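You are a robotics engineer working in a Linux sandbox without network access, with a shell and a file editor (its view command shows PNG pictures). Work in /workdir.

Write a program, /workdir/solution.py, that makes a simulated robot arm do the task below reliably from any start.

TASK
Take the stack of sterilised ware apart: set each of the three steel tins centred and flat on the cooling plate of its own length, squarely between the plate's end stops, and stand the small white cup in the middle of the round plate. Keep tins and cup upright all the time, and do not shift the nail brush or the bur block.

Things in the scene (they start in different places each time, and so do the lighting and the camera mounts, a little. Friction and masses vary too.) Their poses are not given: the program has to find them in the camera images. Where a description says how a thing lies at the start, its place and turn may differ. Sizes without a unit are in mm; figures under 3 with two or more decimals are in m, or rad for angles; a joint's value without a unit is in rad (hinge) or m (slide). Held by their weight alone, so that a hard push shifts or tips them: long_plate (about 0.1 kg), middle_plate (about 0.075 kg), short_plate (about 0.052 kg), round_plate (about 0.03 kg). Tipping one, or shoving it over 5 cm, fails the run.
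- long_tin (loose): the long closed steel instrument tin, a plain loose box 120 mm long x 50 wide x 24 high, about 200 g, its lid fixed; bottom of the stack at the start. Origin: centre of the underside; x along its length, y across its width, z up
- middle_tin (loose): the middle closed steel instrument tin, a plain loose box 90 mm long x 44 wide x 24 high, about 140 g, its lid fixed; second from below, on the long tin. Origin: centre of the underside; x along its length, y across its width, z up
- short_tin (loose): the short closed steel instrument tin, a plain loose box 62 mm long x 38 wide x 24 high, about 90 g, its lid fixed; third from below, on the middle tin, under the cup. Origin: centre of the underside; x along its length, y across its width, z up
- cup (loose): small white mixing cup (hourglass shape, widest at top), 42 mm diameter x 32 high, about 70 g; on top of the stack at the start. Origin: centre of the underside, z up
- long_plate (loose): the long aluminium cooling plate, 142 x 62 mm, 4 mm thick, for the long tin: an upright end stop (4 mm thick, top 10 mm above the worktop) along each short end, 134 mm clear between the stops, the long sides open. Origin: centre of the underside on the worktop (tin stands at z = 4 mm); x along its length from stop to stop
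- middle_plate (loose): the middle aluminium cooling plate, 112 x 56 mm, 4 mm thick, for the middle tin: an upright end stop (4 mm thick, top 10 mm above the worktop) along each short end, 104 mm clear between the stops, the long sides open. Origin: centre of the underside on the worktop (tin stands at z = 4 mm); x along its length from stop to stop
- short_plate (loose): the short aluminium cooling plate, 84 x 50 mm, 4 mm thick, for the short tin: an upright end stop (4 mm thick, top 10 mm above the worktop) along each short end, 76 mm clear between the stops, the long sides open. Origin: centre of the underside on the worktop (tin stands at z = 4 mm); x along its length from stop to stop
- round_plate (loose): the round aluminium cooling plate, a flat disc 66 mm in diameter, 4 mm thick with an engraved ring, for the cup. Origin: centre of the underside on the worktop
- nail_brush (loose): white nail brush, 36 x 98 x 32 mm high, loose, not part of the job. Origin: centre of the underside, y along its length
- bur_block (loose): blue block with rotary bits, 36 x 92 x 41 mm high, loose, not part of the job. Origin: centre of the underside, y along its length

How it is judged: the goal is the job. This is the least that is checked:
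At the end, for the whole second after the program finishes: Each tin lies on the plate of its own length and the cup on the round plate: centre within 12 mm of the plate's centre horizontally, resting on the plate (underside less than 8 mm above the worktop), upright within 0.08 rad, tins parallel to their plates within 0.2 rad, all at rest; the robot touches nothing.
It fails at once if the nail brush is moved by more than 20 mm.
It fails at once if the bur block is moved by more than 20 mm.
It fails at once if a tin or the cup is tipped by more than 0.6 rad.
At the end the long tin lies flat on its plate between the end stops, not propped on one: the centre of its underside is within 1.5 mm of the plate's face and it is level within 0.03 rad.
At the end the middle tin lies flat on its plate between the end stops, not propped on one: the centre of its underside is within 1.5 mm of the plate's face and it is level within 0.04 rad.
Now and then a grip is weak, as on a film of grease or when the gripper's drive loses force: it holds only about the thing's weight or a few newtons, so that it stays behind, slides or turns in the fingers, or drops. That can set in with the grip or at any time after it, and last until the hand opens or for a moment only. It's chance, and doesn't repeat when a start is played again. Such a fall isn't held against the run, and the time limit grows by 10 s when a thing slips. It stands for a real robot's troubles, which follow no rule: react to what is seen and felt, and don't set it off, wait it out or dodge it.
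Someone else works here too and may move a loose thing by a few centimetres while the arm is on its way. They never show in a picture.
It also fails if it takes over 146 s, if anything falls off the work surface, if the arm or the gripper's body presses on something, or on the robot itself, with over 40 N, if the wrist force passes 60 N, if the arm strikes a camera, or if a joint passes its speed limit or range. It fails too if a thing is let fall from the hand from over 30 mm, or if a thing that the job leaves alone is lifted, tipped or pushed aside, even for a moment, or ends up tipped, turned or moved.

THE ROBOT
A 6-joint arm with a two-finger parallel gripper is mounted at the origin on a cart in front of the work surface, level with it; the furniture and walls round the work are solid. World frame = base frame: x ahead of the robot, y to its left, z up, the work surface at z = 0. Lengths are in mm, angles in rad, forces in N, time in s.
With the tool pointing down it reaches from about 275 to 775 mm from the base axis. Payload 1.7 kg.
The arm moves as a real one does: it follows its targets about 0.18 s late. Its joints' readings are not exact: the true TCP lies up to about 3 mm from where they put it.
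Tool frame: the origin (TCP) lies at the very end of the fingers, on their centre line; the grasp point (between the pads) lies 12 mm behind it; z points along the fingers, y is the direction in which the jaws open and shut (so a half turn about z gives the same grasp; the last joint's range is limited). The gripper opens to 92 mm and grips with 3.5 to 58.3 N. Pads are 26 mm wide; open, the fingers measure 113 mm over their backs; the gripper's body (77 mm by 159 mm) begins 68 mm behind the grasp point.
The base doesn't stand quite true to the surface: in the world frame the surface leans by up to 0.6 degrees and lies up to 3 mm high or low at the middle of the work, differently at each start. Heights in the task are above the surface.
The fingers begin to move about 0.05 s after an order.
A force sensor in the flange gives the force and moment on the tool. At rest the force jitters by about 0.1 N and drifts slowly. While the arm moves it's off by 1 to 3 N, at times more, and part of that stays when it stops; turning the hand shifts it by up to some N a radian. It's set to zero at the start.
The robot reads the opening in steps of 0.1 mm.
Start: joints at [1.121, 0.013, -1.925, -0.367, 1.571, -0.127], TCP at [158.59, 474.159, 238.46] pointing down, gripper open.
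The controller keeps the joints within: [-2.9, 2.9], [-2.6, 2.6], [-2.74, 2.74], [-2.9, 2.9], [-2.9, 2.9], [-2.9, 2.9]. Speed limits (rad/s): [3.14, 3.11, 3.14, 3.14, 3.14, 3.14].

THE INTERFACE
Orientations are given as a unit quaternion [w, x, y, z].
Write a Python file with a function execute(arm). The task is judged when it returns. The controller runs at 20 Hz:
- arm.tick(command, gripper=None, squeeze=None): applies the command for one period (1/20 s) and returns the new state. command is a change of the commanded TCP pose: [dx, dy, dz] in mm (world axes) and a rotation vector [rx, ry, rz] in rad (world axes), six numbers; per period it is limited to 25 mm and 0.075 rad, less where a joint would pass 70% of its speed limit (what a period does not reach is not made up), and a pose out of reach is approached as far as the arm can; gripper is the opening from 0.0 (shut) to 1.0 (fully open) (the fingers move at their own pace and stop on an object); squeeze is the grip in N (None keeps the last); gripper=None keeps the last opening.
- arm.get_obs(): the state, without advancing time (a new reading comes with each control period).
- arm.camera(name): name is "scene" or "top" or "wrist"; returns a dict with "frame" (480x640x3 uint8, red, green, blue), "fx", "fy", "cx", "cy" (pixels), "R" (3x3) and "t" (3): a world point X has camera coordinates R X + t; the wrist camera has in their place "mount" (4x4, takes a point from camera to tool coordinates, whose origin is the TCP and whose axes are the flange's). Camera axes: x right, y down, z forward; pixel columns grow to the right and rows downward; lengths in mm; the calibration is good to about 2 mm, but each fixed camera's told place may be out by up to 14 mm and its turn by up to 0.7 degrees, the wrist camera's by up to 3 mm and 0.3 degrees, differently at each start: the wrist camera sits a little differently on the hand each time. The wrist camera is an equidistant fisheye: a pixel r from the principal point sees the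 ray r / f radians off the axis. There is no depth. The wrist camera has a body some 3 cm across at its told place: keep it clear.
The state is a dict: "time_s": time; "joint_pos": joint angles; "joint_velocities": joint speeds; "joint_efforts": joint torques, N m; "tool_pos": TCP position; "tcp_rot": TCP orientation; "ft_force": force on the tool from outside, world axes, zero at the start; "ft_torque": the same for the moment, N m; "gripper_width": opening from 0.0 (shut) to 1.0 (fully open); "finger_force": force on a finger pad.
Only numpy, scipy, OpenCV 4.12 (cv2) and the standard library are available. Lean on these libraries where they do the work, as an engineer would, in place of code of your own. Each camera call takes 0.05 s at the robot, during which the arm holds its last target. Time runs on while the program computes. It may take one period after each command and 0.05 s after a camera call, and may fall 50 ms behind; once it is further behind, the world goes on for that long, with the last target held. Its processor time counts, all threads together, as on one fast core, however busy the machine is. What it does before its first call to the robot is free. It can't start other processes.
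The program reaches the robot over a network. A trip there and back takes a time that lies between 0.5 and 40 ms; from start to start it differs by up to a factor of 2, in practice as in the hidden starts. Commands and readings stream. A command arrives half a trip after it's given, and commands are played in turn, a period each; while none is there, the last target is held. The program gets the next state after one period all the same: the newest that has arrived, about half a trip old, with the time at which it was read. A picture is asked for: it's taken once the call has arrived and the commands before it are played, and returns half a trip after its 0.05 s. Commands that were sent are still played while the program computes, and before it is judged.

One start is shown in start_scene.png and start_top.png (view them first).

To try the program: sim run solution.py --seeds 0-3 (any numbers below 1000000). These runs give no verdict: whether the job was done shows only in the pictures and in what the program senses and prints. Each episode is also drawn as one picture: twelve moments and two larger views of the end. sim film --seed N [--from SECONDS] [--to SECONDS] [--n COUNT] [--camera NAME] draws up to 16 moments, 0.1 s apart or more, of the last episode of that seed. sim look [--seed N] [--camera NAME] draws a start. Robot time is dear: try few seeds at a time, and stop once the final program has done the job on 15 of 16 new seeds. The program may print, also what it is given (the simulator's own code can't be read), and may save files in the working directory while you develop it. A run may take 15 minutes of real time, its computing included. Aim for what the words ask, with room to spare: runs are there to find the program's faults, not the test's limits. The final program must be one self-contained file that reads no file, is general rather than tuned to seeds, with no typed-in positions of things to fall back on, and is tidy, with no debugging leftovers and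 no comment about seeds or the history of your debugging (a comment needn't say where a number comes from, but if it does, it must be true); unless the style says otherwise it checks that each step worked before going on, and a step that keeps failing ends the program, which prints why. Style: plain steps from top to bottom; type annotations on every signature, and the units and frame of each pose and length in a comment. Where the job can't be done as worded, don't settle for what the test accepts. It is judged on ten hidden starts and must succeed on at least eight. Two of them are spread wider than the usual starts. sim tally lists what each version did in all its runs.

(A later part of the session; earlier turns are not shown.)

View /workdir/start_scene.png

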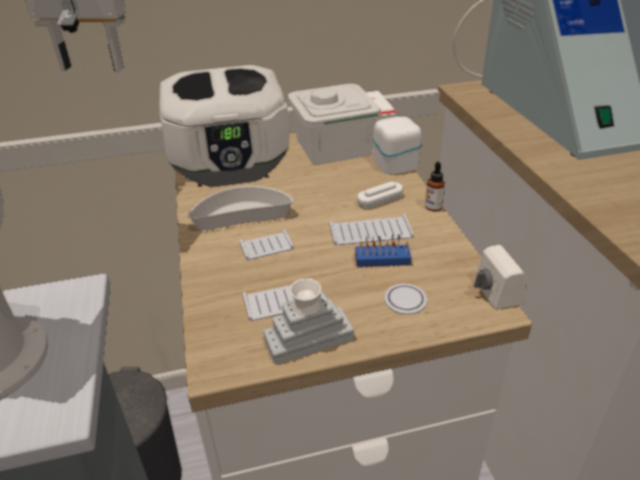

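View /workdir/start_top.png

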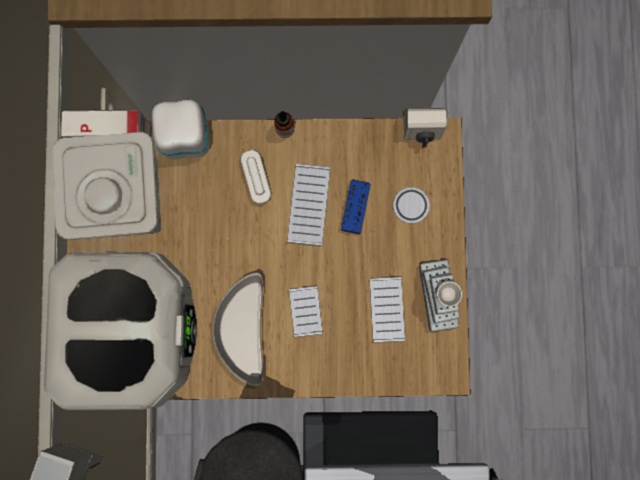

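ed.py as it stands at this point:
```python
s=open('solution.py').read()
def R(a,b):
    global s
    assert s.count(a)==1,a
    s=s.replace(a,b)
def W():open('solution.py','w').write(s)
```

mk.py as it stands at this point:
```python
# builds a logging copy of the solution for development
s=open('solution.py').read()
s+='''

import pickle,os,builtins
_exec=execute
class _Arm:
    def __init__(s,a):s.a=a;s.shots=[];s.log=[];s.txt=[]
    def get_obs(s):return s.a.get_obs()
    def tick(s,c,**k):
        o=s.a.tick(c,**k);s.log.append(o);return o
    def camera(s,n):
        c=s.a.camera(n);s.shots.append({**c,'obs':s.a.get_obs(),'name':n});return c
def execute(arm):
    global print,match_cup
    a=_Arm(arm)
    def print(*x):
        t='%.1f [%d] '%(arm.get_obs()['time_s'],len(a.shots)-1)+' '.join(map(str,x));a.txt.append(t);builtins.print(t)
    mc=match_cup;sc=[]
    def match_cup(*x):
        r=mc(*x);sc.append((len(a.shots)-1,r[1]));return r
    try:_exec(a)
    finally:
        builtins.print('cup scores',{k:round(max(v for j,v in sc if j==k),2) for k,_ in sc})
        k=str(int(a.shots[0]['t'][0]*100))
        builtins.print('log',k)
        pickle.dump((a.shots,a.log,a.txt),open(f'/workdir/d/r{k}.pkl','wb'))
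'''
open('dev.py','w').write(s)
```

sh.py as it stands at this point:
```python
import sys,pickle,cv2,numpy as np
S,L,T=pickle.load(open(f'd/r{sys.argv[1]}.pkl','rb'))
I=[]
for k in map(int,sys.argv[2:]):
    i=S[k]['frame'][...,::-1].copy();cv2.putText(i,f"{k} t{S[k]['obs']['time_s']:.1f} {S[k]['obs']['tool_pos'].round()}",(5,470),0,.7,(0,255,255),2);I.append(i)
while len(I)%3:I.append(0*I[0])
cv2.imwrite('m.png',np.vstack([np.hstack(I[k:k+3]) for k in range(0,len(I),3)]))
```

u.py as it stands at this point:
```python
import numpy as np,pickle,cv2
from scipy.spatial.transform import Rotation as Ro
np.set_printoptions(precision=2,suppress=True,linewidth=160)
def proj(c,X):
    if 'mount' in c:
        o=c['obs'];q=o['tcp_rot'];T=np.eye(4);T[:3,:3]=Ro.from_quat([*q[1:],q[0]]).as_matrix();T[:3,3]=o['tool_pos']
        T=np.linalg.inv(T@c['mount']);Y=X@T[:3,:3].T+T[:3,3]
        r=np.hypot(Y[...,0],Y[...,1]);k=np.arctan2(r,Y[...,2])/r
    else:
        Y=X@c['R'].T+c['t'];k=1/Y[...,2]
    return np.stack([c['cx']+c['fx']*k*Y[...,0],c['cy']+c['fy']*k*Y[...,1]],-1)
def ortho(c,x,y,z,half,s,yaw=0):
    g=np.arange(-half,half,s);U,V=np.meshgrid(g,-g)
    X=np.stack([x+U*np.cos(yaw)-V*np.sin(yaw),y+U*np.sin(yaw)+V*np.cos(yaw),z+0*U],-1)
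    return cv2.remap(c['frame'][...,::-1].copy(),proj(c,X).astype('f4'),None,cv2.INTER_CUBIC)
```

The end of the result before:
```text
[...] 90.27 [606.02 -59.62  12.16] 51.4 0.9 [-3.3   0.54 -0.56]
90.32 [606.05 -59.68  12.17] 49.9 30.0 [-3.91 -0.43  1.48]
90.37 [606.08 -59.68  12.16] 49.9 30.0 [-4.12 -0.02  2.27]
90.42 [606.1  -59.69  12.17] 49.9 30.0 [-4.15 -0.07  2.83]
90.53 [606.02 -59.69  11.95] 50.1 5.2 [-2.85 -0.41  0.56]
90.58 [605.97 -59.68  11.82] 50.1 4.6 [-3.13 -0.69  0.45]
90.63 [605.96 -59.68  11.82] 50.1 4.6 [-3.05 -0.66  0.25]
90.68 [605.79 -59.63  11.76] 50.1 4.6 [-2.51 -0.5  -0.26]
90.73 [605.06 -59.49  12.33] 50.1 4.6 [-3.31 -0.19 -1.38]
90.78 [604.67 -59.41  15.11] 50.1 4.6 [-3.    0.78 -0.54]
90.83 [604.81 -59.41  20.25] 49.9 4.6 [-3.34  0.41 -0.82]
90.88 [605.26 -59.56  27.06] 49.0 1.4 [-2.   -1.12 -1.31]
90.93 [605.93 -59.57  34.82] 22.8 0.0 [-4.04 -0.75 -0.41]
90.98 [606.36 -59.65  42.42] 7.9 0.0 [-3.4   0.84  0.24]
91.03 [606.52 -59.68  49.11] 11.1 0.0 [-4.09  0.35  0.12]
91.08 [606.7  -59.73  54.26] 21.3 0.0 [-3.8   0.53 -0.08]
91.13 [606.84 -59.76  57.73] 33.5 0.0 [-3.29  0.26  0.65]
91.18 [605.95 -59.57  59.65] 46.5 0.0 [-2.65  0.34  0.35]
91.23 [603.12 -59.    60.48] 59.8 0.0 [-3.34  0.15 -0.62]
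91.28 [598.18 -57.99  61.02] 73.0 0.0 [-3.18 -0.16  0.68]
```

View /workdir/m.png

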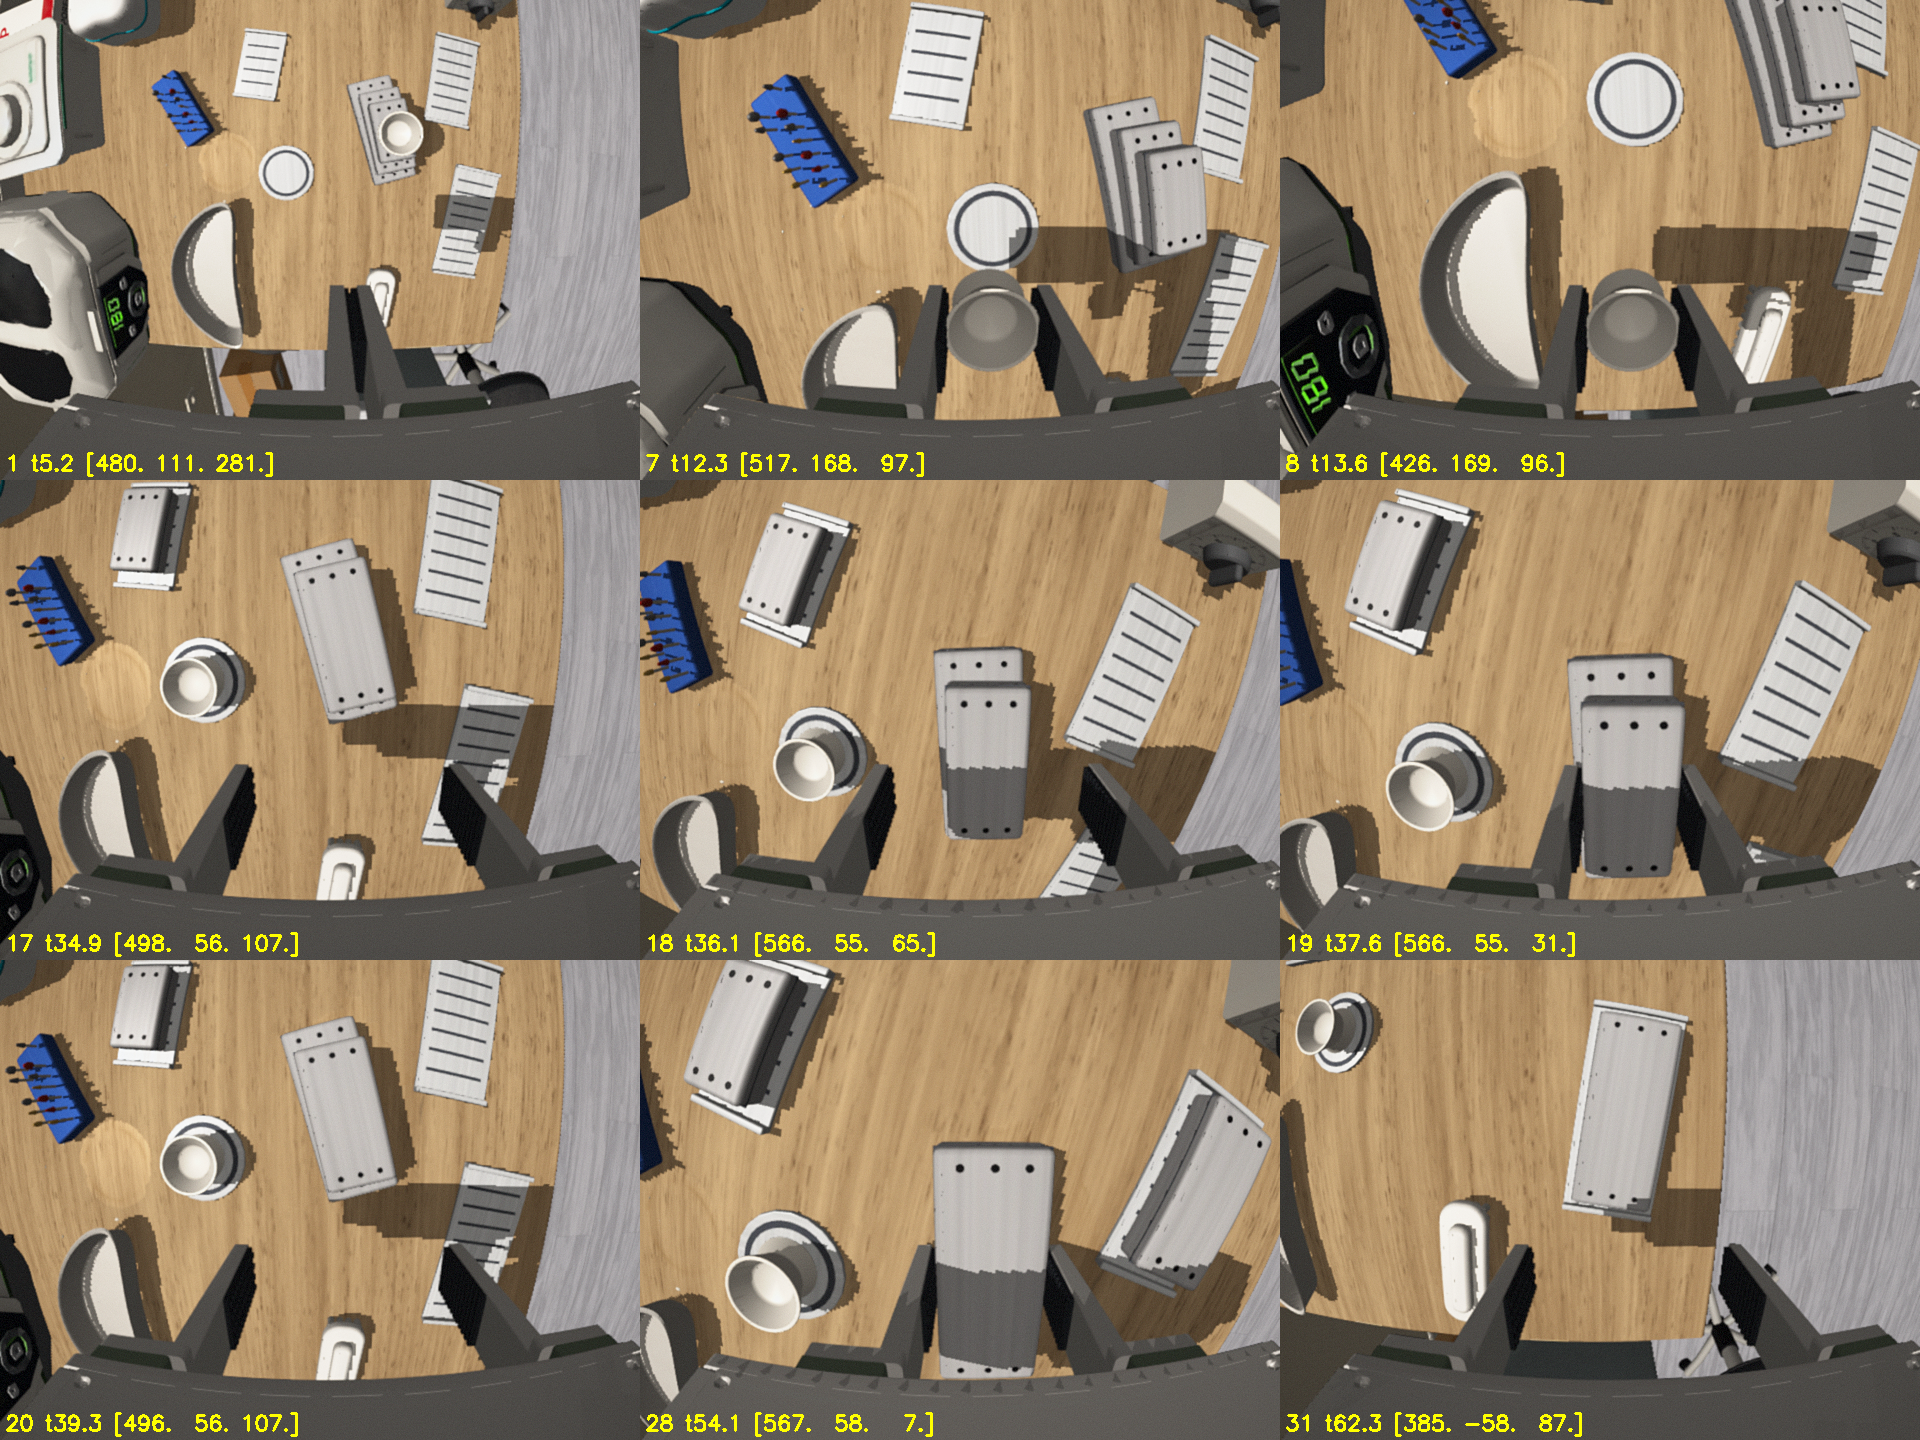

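```bash
cd /workdir; python3 - <<'E'
from ed import *
R("item.length / 2 + 1.5, item.width / 2 + 1.5","item.length / 2 + 1, item.width / 2 + 1")
R('''            seen = view.sample(view.visible, lines)[:, np.abs(along) <= 2].min(axis=1) > 0.99
            contrast *= view.sample(view.visible, lines) > 0.99
''','''            visible = view.sample(view.visible, lines) > 0.5
            seen = visible[:, np.abs(along) <= (2.0 if is_marking else 0.5)].all(axis=1)
            contrast *= visible
''')
R("self.project(transform(pose, midpoints)).astype(np.int32)","self.project(transform(pose, midpoints)).round().astype(np.int32)")
R("values[5] / 0.03]","values[5] / 0.08]")
R('''heights: Any, reach: float) -> Array | None:
    """The pose of the upright cup within reach mm of the guess, its underside at one of the heights."""''','''heights: Any, reach: float, least_score: float = 0.5) -> Array | None:
    """The pose of the upright cup within reach mm of the guess, its underside at one of the world heights."""''')
R("score > 0.3 else","score > least_score else")
R("    pose = find_cup(view, guess, [guess[2, 3]], 12) if item.is_round else track_tin(view, item, guess)","    pose = find_cup(view, guess, [guess[2, 3]], 12, 0.3) if item.is_round else track_tin(view, item, guess)")
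R('''            self.grip_width = None
            raise Setback("it slipped out of the fingers")
''','''            self.grip_width = None
            self.step(at_height(target, max(target[2, 3], self.pose()[2, 3])))
            raise Setback("it slipped out of the fingers")

    def back_off(self) -> None:
        """Bring the command, which runs ahead of the hand, back to just above the hand."""
        way = self.pose()[:3, 3] + (0, 0, 2) - self.target[:3, 3]
        count = int(np.linalg.norm(way) / 15) + 1
        for _ in range(count):
            self.step(make_pose(way / count) @ self.target)
''')
R("                self.step(make_pose((0, 0, 2)) @ self.pose())\n","                self.back_off()\n")
R("travelled[-1] / 200)","travelled[-1] / 100)")
R('''            calm += 0.1 * (self.force() - calm)
        self.settle()
''','''            calm += 0.1 * (self.force() - calm)
        self.settle()
        if np.linalg.norm(self.pose()[:3, 3] - goal[:3, 3]) > 5:
            self.target = self.pose()
            raise Setback("the hand did not get there")
''')
R('''    def step(self, target''','''    def grip_is_weak(self) -> bool:
        return self.state["finger_force"] < GRIP_FORCE / 2

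    def step(self, target''')
R('''        raise Setback("it is not seen between the fingers")
''','''        raise Setback("it is not seen between the fingers")
    if robot.grip_is_weak():
        raise Setback("the grip is weak")
''')
R('''        raise Setback("it slid in the fingers")
''','''        raise Setback("it slid in the fingers")
    if robot.grip_is_weak():
        raise Setback("the grip has weakened")
''')
R("        robot.step(at_height(robot.target, robot.target[2, 3] + 2))\n","        robot.back_off()\n")
R("min(place[1] + aside, LOOK_MAX_Y)","min(place[1] - 10 + aside, LOOK_MAX_Y)")
R("((60, 0, 50), (110, -40, 100), (150, 50, 150))","((75, 0, 50), (110, -40, 100), (150, 50, 150))")
R('''    print(f"{item.name}: {offset:.1f} mm and''','''    print(f"{item.name}: {relative[:2,3].round(1)} {offset:.1f} mm and''')
W()
E
python3 mk.py; time sim run dev.py --seeds 1,3-7 || true
```

```text
seed 1: ran (68.83 s, 5.15 s of it while the program computed)
  peaks (forces smoothed over 0.04 s; joint_speed as a share of its limit): {'wrist_N': 6.56, 'joint_speed': 0.33}
  printed:
    21.2 [8] cup: [1.6 0.2] 1.7 mm and 0.000 rad from its seat
    34.6 [14] short tin: [ 0.5 -0.1] 0.5 mm and 0.012 rad from its seat
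    47.6 [20] middle tin: [0.6 1.1] 1.2 mm and 0.013 rad from its seat
    61.6 [26] long tin: [ 1.  -0.8] 1.3 mm and 0.011 rad from its seat
    63.5 [27] middle tin: [0.8 1. ] 1.3 mm and 0.004 rad from its seat
    65.4 [28] short tin: [ 0.4 -0.1] 0.5 mm and 0.016 rad from its seat
    67.5 [29] cup: [1.4 0.4] 1.4 mm and 0.000 rad from its seat
    67.5 [29] All four things are on their plates.
    cup scores {3: 0.92, 4: 0.78, 5: 0.61, 6: 0.65, 7: 0.63, 8: 0.98, 29: 0.97}
    log 14651
seed 3: ran (61.15 s, 4.5 s of it while the program computed)
  peaks (forces smoothed over 0.04 s; joint_speed as a share of its limit): {'wrist_N': 9.23, 'joint_speed': 0.26}; upsets: ['round_plate was moved 25 mm at 8.7 s']
  printed:
    21.6 [8] cup: [0.8 0.2] 0.8 mm and 0.000 rad from its seat
    37.6 [15] short tin: [ 2.2 -0.8] 2.3 mm and 0.003 rad from its seat
    41.2 [17] middle tin: it is not where it was seen
    44.5 [19] middle tin: it is not where it was seen
    48.0 [21] middle tin: it is not where it was seen
    51.4 [23] middle tin: it is not where it was seen
    54.8 [25] middle tin: it is not where it was seen
    58.2 [27] middle tin: it is not where it was seen
    59.7 [28] Stopped: the middle tin could not be set on its plate: it is not where it was seen.
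    cup scores {3: 0.79, 4: 0.65, 5: 0.42, 6: 0.42, 7: 0.46, 8: 0.9}
    log 13128
seed 4: ran (99.9 s, 5.37 s of it while the program computed)
  peaks (forces smoothed over 0.04 s; joint_speed as a share of its limit): {'wrist_N': 8.55, 'joint_speed': 0.25}
  printed:
    20.5 [8] cup: [0.  0.3] 0.3 mm and 0.000 rad from its seat
    34.3 [14] short tin: [0.7 0.6] 0.9 mm and 0.057 rad from its seat
    45.1 [19] short tin: [-1.  2.] 2.3 mm and 0.023 rad from its seat
    52.4 [24] middle tin: it has slid in the fingers
    58.3 [25] middle tin: [0.6 2.8] 2.9 mm and 0.015 rad from its seat
    72.0 [31] long tin: [1.2 0.2] 1.3 mm and 0.015 rad from its seat
    74.2 [32] middle tin: [0.7 2.9] 3.0 mm and 0.012 rad from its seat
    81.2 [35] middle tin: it slid in the fingers
    83.6 [36] middle tin: [2.5 4.5] 5.1 mm and 0.025 rad from its seat
    88.5 [40] middle tin: it has slid in the fingers
    94.2 [41] middle tin: [1.7 0.9] 1.9 mm and 0.029 rad from its seat
    96.2 [42] short tin: [-1.2  2.2] 2.5 mm and 0.034 rad from its seat
    98.5 [43] cup: [0.2 0.5] 0.6 mm and 0.000 rad from its seat
    98.5 [43] All four things are on their plates.
    cup scores {3: 0.87, 4: 0.74, 5: 0.56, 6: 0.57, 7: 0.57, 8: 0.79, 43: 0.77}
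    log 14513
seed 5: ran (72.64 s, 4.78 s of it while the program computed)
  peaks (forces smoothed over 0.04 s; joint_speed as a share of its limit): {'wrist_N': 21.6, 'joint_speed': 0.36}
  printed:
    14.4 [6] cup: the grip has weakened
    29.7 [12] cup: [ 1.2 -0. ] 1.2 mm and 0.000 rad from its seat
    42.9 [18] short tin: [4.5 4. ] 6.0 mm and 0.003 rad from its seat
    45.9 [19] short tin: the hand met something
    48.5 [20] short tin: [4.3 4.7] 6.3 mm and 0.006 rad from its seat
    51.6 [21] short tin: the hand met something
    54.2 [22] short tin: [4.3 4.8] 6.4 mm and 0.006 rad from its seat
    57.3 [23] short tin: the hand met something
    59.8 [24] short tin: [4.1 4.5] 6.1 mm and 0.012 rad from its seat
    62.9 [25] short tin: the hand met something
    65.5 [26] short tin: [4.4 4.6] 6.4 mm and 0.004 rad from its seat
    68.7 [27] short tin: the hand met something
    71.3 [28] short tin: [4.3 4.5] 6.3 mm and 0.004 rad from its seat
    71.3 [28] Stopped: the short tin could not be set on its plate: the hand met something.
    cup scores {3: 0.74, 4: 0.83, 5: 0.62, 6: 0.58, 7: 0.73, 8: 0.83, 9: 0.61, 10: 0.61, 11: 0.56, 12: 0.92}
    log 14143
seed 6: ran (68.58 s, 5.1 s of it while the program computed)
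  peaks (forces smoothed over 0.04 s; joint_speed as a share of its limit): {'wrist_N': 7.7, 'joint_speed': 0.37}
  printed:
    20.2 [8] cup: [0.4 0.8] 0.9 mm and 0.000 rad from its seat
    34.0 [14] short tin: [-0.3  0.4] 0.5 mm and 0.038 rad from its seat
    47.6 [20] middle tin: [ 0.7 -0.1] 0.7 mm and 0.018 rad from its seat
    61.4 [26] long tin: [ 0.9 -0.2] 0.9 mm and 0.008 rad from its seat
    62.9 [27] middle tin: [ 0.9 -0.2] 0.9 mm and 0.007 rad from its seat
    64.7 [28] short tin: [0.5 0.2] 0.5 mm and 0.009 rad from its seat
    67.3 [29] cup: [0.7 0.7] 1.0 mm and 0.000 rad from its seat
    67.3 [29] All four things are on their plates.
    cup scores {3: 0.7, 4: 0.92, 5: 0.69, 6: 0.69, 7: -0.24, 8: 0.94, 29: 0.92}
    log 10526
seed 7: ran (73.93 s, 5.45 s of it while the program computed)
  peaks (forces smoothed over 0.04 s; joint_speed as a share of its limit): {'wrist_N': 9.35, 'joint_speed': 0.29}
  printed:
    10.1 [4] cup: it is not where it was seen
    24.0 [10] cup: [0.6 0.4] 0.7 mm and 0.000 rad from its seat
    38.2 [16] short tin: [0.5 1.6] 1.7 mm and 0.006 rad from its seat
    52.4 [22] middle tin: [1.2 1.7] 2.1 mm and 0.014 rad from its seat
    66.7 [28] long tin: [1.1 1.4] 1.8 mm and 0.018 rad from its seat
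    68.7 [29] middle tin: [0.7 1.2] 1.4 mm and 0.014 rad from its seat
    70.3 [30] short tin: [1.4 2. ] 2.4 mm and 0.037 rad from its seat
    72.6 [31] cup: [0.4 0.6] 0.7 mm and 0.000 rad from its seat
    72.6 [31] All four things are on their plates.
    cup scores {3: 0.75, 4: 0.42, 5: 0.79, 6: 0.7, 7: 0.44, 8: 0.44, 9: 0.3, 10: 0.9, 31: 0.91}
    log 11268
seed 1 drawn, picture: /workdir/pics/film_12_1.png
seed 3 drawn, picture: /workdir/pics/film_12_3.png
seed 4 drawn, picture: /workdir/pics/film_12_4.png
seed 5 drawn, picture: /workdir/pics/film_12_5.png
seed 6 drawn, picture: /workdir/pics/film_12_6.png
seed 7 drawn, picture: /workdir/pics/film_12_7.png
6 run

real	2m6.966s
user	0m0.024s
sys	0m0.004s
```

```bash
cd /workdir; python3 sh.py 14143 16 17 18 19 ; cp m.png m1.png; python3 sh.py 14513 22 23 24 ; cp m.png m2.png; python3 sh.py 13128 13 16 17; cp m.png m3.png; python3 sh.py 10526 5 6 7; cp m.png m4.png; python3 sh.py 11268 4 6 9; python3 -c "
import cv2,numpy as np
cv2.imwrite('m.png',np.vstack([cv2.imread(f) for f in ('m2.png','m3.png','m4.png','m.png')]))
from u import *
S,L,T=pickle.load(open('d/r14143.pkl','rb'))
for o in L:
    if 37<o['time_s']<41 or 45<o['time_s']<46.2:print(round(o['time_s'],2),o['tool_pos'],round(o['gripper_width']*92,1),round(o['finger_force'],1),o['ft_force'],o['ft_torque'])
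"
```

View /workdir/m1.png

View /workdir/m.png

View /workdir/pics/film_12_5.png

```text
37.04 [558.89 328.42  71.55] 37.8 30.0 [ 2.28 -1.96 -1.13] [-0.12 -0.17 -0.07]
37.21 [559.03 328.69  71.68] 37.8 30.0 [ 2.32 -1.64 -1.3 ] [-0.12 -0.18 -0.07]
37.26 [559.01 328.79  71.66] 37.8 30.0 [ 2.11 -1.69 -0.96] [-0.11 -0.15 -0.06]
37.31 [558.97 328.85  71.63] 37.8 30.0 [ 2.13 -1.61 -1.08] [-0.12 -0.16 -0.05]
37.36 [558.95 328.9   71.63] 37.8 30.0 [ 2.11 -1.43 -1.18] [-0.12 -0.15 -0.06]
37.41 [558.92 328.95  71.64] 37.8 30.0 [ 2.3  -1.9  -1.37] [-0.12 -0.14 -0.07]
37.46 [558.89 328.99  71.63] 37.8 30.0 [ 1.92 -1.73 -1.09] [-0.12 -0.15 -0.07]
37.51 [558.87 329.02  71.64] 37.8 30.0 [ 2.48 -1.73 -1.21] [-0.13 -0.16 -0.07]
37.56 [558.86 329.05  71.64] 37.8 30.0 [ 2.52 -2.18 -1.26] [-0.13 -0.17 -0.07]
37.61 [558.86 329.06  71.64] 37.8 30.0 [ 2.33 -1.83 -1.06] [-0.13 -0.17 -0.06]
37.66 [558.85 329.07  71.64] 37.8 30.0 [ 2.6  -1.64 -1.21] [-0.12 -0.15 -0.06]
37.71 [558.78 329.05  71.57] 37.8 30.0 [ 2.71 -1.45 -0.92] [-0.12 -0.17 -0.07]
37.76 [558.65 329.    71.37] 37.8 30.0 [ 2.38 -1.71 -1.04] [-0.12 -0.18 -0.07]
37.81 [558.77 329.07  70.99] 37.8 30.0 [ 2.46 -1.34 -0.81] [-0.12 -0.18 -0.07]
37.86 [558.9  329.13  69.89] 37.8 30.0 [ 2.92 -1.33 -0.7 ] [-0.11 -0.18 -0.07]
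37.91 [558.83 329.1   67.97] 37.8 30.0 [ 2.53 -1.27 -0.2 ] [-0.09 -0.16 -0.08]
37.96 [558.63 329.01  65.51] 37.8 30.0 [ 3.09 -0.65 -0.02] [-0.07 -0.18 -0.11]
38.01 [558.41 328.91  62.87] 37.8 30.0 [ 2.47 -0.62 -0.38] [-0.07 -0.18 -0.09]
38.06 [558.26 328.83  60.3 ] 37.8 30.0 [ 2.66 -0.07 -0.97] [-0.05 -0.19 -0.09]
38.11 [558.19 328.8   57.89] 37.8 30.0 [ 2.28 -1.04 -1.02] [-0.08 -0.13 -0.08]
38.16 [558.19 328.8   55.63] 37.8 30.0 [ 2.02 -0.94 -0.99] [-0.06 -0.17 -0.09]
38.21 [558.23 328.82  53.44] 37.8 30.0 [ 2.59 -1.83 -1.12] [-0.07 -0.14 -0.06]
38.26 [558.27 328.84  51.28] 37.8 30.0 [ 2.51 -1.74 -0.45] [-0.1  -0.14 -0.06]
38.31 [558.31 328.85  49.1 ] 37.8 30.0 [ 2.81 -1.59 -1.6 ] [-0.1  -0.15 -0.07]
38.36 [558.32 328.86  46.89] 37.8 30.0 [ 3.86 -1.69 -1.32] [-0.1  -0.19 -0.08]
38.41 [558.32 328.87  44.65] 37.8 30.0 [ 3.66 -1.33 -1.5 ] [-0.11 -0.19 -0.08]
38.46 [558.32 328.86  42.4 ] 37.8 30.0 [ 3.26 -2.12 -1.01] [-0.12 -0.2  -0.1 ]
38.51 [558.33 328.86  40.16] 37.8 30.0 [ 2.97 -1.37 -1.12] [-0.06 -0.18 -0.07]
38.56 [558.32 328.86  37.91] 37.8 30.0 [ 2.23 -2.56 -1.  ] [-0.1  -0.17 -0.07]
38.61 [558.32 328.87  35.66] 37.8 30.0 [ 3.02 -2.54 -1.45] [-0.12 -0.16 -0.06]
38.66 [558.32 328.86  33.41] 37.8 30.0 [ 2.26 -1.2  -0.5 ] [-0.08 -0.14 -0.07]
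38.71 [558.29 328.85  31.14] 37.8 30.0 [ 2.57 -1.39 -1.3 ] [-0.09 -0.18 -0.08]
38.76 [558.25 328.83  28.84] 37.8 30.0 [ 2.18 -1.8  -0.79] [-0.09 -0.18 -0.07]
38.81 [558.18 328.79  26.52] 37.8 30.0 [ 2.1  -1.32 -1.27] [-0.09 -0.17 -0.07]
38.86 [558.08 328.75  24.18] 37.8 30.0 [ 2.19 -1.94 -1.13] [-0.11 -0.19 -0.08]
38.91 [557.94 328.69  21.83] 37.8 30.0 [ 2.33 -1.43 -0.44] [-0.08 -0.16 -0.07]
38.96 [558.79 329.42  21.28] 37.8 30.0 [ 0.54 -2.2   8.33] [ 0.46 -0.19  0.02]
39.01 [559.44 329.7   21.11] 37.8 30.0 [-0.39 -3.56 12.41] [ 0.56 -0.14  0.07]
39.06 [559.76 329.86  21.06] 37.8 30.0 [-0.62 -4.   11.99] [ 0.58 -0.14  0.08]
39.11 [559.94 329.95  21.02] 37.8 30.0 [-0.41 -4.23 12.52] [ 0.56 -0.15  0.08]
39.16 [560.04 329.99  21.  ] 37.8 30.0 [-0.5  -4.29 12.53] [ 0.58 -0.14  0.07]
39.21 [560.11 330.02  20.99] 37.8 30.0 [-0.71 -4.18 12.73] [ 0.57 -0.14  0.09]
39.26 [560.16 330.04  20.97] 37.8 30.0 [-0.23 -4.32 12.82] [ 0.59 -0.13  0.09]
39.31 [560.24 330.09  20.95] 37.8 30.0 [-0.45 -4.35 12.97] [ 0.59 -0.15  0.08]
39.36 [560.38 330.16  20.92] 37.8 30.0 [-0.92 -4.33 13.78] [ 0.63 -0.13  0.1 ]
39.41 [560.56 330.28  20.87] 37.8 30.0 [-0.98 -4.65 14.8 ] [ 0.67 -0.15  0.08]
39.46 [560.8  330.41  20.82] 37.8 30.0 [-1.31 -5.32 15.73] [ 0.71 -0.14  0.1 ]
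39.51 [561.06 330.56  20.76] 37.8 30.0 [-1.27 -5.32 16.62] [ 0.76 -0.15  0.11]
39.56 [561.34 330.72  20.69] 37.8 30.0 [-1.61 -5.28 18.15] [ 0.81 -0.14  0.13]
39.61 [561.63 330.88  20.63] 37.8 30.0 [-1.76 -5.53 19.  ] [ 0.85 -0.15  0.13]
39.66 [561.76 330.96  20.62] 37.8 30.0 [-0.83 -5.01 16.64] [ 0.81 -0.21  0.09]
39.71 [561.73 330.94  20.64] 37.8 30.0 [ 3.4  -1.99 15.22] [ 1.   -0.63 -0.15]
39.76 [561.39 330.81  20.74] 37.8 30.0 [ 5.36  0.94 11.6 ] [ 1.05 -0.76 -0.23]
39.81 [560.92 330.58  20.88] 37.8 30.0 [4.39 0.79 8.77] [ 0.82 -0.62 -0.21]
39.86 [560.6  330.42  20.98] 37.8 30.0 [4.32 0.3  7.5 ] [ 0.66 -0.55 -0.18]
39.91 [560.43 330.34  21.02] 37.8 30.0 [ 4.3  -0.12  7.12] [ 0.61 -0.54 -0.17]
39.96 [560.36 330.3   21.03] 37.8 30.0 [4.64 0.24 7.03] [ 0.61 -0.54 -0.17]
40.01 [560.33 330.29  21.05] 42.2 0.0 [ 3.14 -0.37  7.51] [ 0.53 -0.43 -0.13]
40.06 [560.3  330.28  21.06] 47.3 0.0 [ 4.   -0.11  7.28] [ 0.54 -0.48 -0.16]
40.11 [560.29 330.27  21.06] 49.0 0.0 [ 4.35 -0.31  6.89] [ 0.53 -0.49 -0.15]
40.16 [560.28 330.27  21.06] 49.7 0.0 [ 4.34 -0.24  6.89] [ 0.52 -0.5  -0.16]
40.21 [560.27 330.27  21.07] 49.9 0.0 [ 4.08 -0.34  6.56] [ 0.52 -0.49 -0.15]
40.26 [560.27 330.27  21.07] 49.9 0.0 [ 4.36 -0.05  7.05] [ 0.53 -0.48 -0.16]
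40.31 [560.27 330.26  21.07] 49.9 0.0 [ 4.43 -0.31  7.03] [ 0.54 -0.48 -0.16]
40.36 [560.25 330.25  21.07] 50.1 0.0 [ 4.33 -0.1   7.16] [ 0.52 -0.48 -0.17]
40.41 [560.15 330.2   21.1 ] 50.1 0.0 [ 3.67 -0.66  6.01] [ 0.41 -0.43 -0.13]
40.46 [559.8  330.03  21.2 ] 50.1 0.0 [ 3.05 -0.8   3.89] [ 0.22 -0.35 -0.12]
40.51 [558.96 329.61  21.4 ] 50.1 0.0 [ 2.92 -1.13  1.35] [ 0.   -0.25 -0.11]
40.56 [557.76 328.88  22.1 ] 50.1 0.0 [ 2.82 -0.82  0.11] [-0.1  -0.19 -0.09]
40.61 [557.05 328.51  24.38] 50.1 0.0 [ 2.82 -1.19 -0.64] [-0.11 -0.18 -0.09]
40.66 [557.08 328.48  28.36] 50.1 0.0 [ 3.63  0.73 -0.44] [-0.09 -0.19 -0.08]
40.71 [557.44 328.61  33.38] 50.1 0.0 [ 3.04 -1.41  0.09] [-0.09 -0.15 -0.05]
40.76 [557.71 328.71  38.63] 50.1 0.0 [ 3.54 -1.61  0.4 ] [-0.1  -0.18 -0.07]
40.81 [557.84 328.74  43.72] 50.1 0.0 [ 2.53 -1.54  0.68] [-0.1  -0.18 -0.07]
40.86 [557.82 328.72  48.4 ] 50.1 0.0 [ 2.97 -2.    0.65] [-0.1  -0.18 -0.08]
40.91 [557.7  328.63  52.47] 50.1 0.0 [ 2.04 -1.07  0.59] [-0.11 -0.15 -0.07]
40.96 [557.61 328.59  55.95] 50.1 0.0 [ 3.22 -1.97  0.23] [-0.11 -0.16 -0.07]
45.05 [565.29 332.28  58.79] 54.0 0.0 [ 2.01 -1.11  0.04] [-0.08 -0.17 -0.08]
45.1 [565.61 332.43  56.28] 54.0 0.0 [ 2.6  -0.48  0.46] [-0.07 -0.15 -0.07]
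45.15 [565.86 332.54  53.15] 54.0 0.0 [ 2.65 -0.87  1.35] [-0.02 -0.17 -0.09]
45.2 [566.06 332.64  49.55] 54.0 0.0 [ 2.27 -1.37  1.18] [-0.08 -0.16 -0.08]
45.25 [566.12 332.67  45.49] 54.0 0.0 [ 2.1  -1.28  0.26] [-0.09 -0.18 -0.08]
45.3 [565.94 332.58  41.  ] 54.0 0.0 [ 2.85 -1.35 -0.27] [-0.08 -0.18 -0.08]
45.35 [565.62 332.43  36.31] 54.0 0.0 [ 2.84 -1.64  0.6 ] [-0.11 -0.14 -0.06]
45.4 [565.32 332.29  31.72] 54.0 0.0 [ 3.56 -1.58  0.6 ] [-0.1  -0.16 -0.07]
45.45 [565.11 332.2   27.46] 54.0 0.0 [ 3.58 -1.32 -0.92] [-0.1  -0.15 -0.06]
45.5 [564.96 332.13  23.6 ] 54.0 0.0 [ 3.65 -1.27 -0.12] [-0.08 -0.18 -0.08]
45.55 [565.59 332.59  21.34] 54.0 0.0 [-2.7  -4.86 22.24] [ 1.09 -0.12  0.18]
45.6 [567.17 333.34  21.01] 54.0 0.0 [-1.42 -4.83 19.66] [ 0.92 -0.2   0.11]
45.65 [567.98 333.71  20.88] 54.0 0.0 [-1.25 -4.74 16.66] [ 0.74 -0.12  0.15]
45.7 [567.94 333.7   20.93] 54.0 0.0 [ 2.4  -2.38 14.63] [ 0.89 -0.48 -0.08]
45.75 [567.53 333.54  21.09] 54.0 0.0 [ 4.99 -0.98 10.19] [ 0.7  -0.64 -0.2 ]
45.8 [566.91 333.32  21.25] 54.0 0.0 [ 4.39 -0.91  5.96] [ 0.39 -0.49 -0.17]
45.85 [566.47 333.17  21.37] 54.0 0.0 [ 4.34 -0.58  5.26] [ 0.3  -0.42 -0.16]
45.9 [566.25 333.1   21.43] 54.0 0.0 [ 4.07 -0.69  4.78] [ 0.28 -0.38 -0.16]
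45.95 [566.07 333.04  21.47] 54.0 0.0 [ 3.77 -0.47  5.28] [ 0.32 -0.39 -0.15]
46.0 [565.79 332.93  21.55] 54.0 0.0 [ 3.41 -1.    3.06] [ 0.17 -0.32 -0.13]
46.05 [565.45 332.7   21.69] 54.0 0.0 [ 2.27 -1.42  0.6 ] [-0.05 -0.18 -0.07]
46.1 [564.99 332.47  22.1 ] 54.0 0.0 [ 2.58 -0.28 -0.05] [-0.09 -0.15 -0.07]
46.15 [564.7  332.35  23.38] 54.0 0.0 [ 2.43 -1.07 -0.27] [-0.06 -0.15 -0.07]
```

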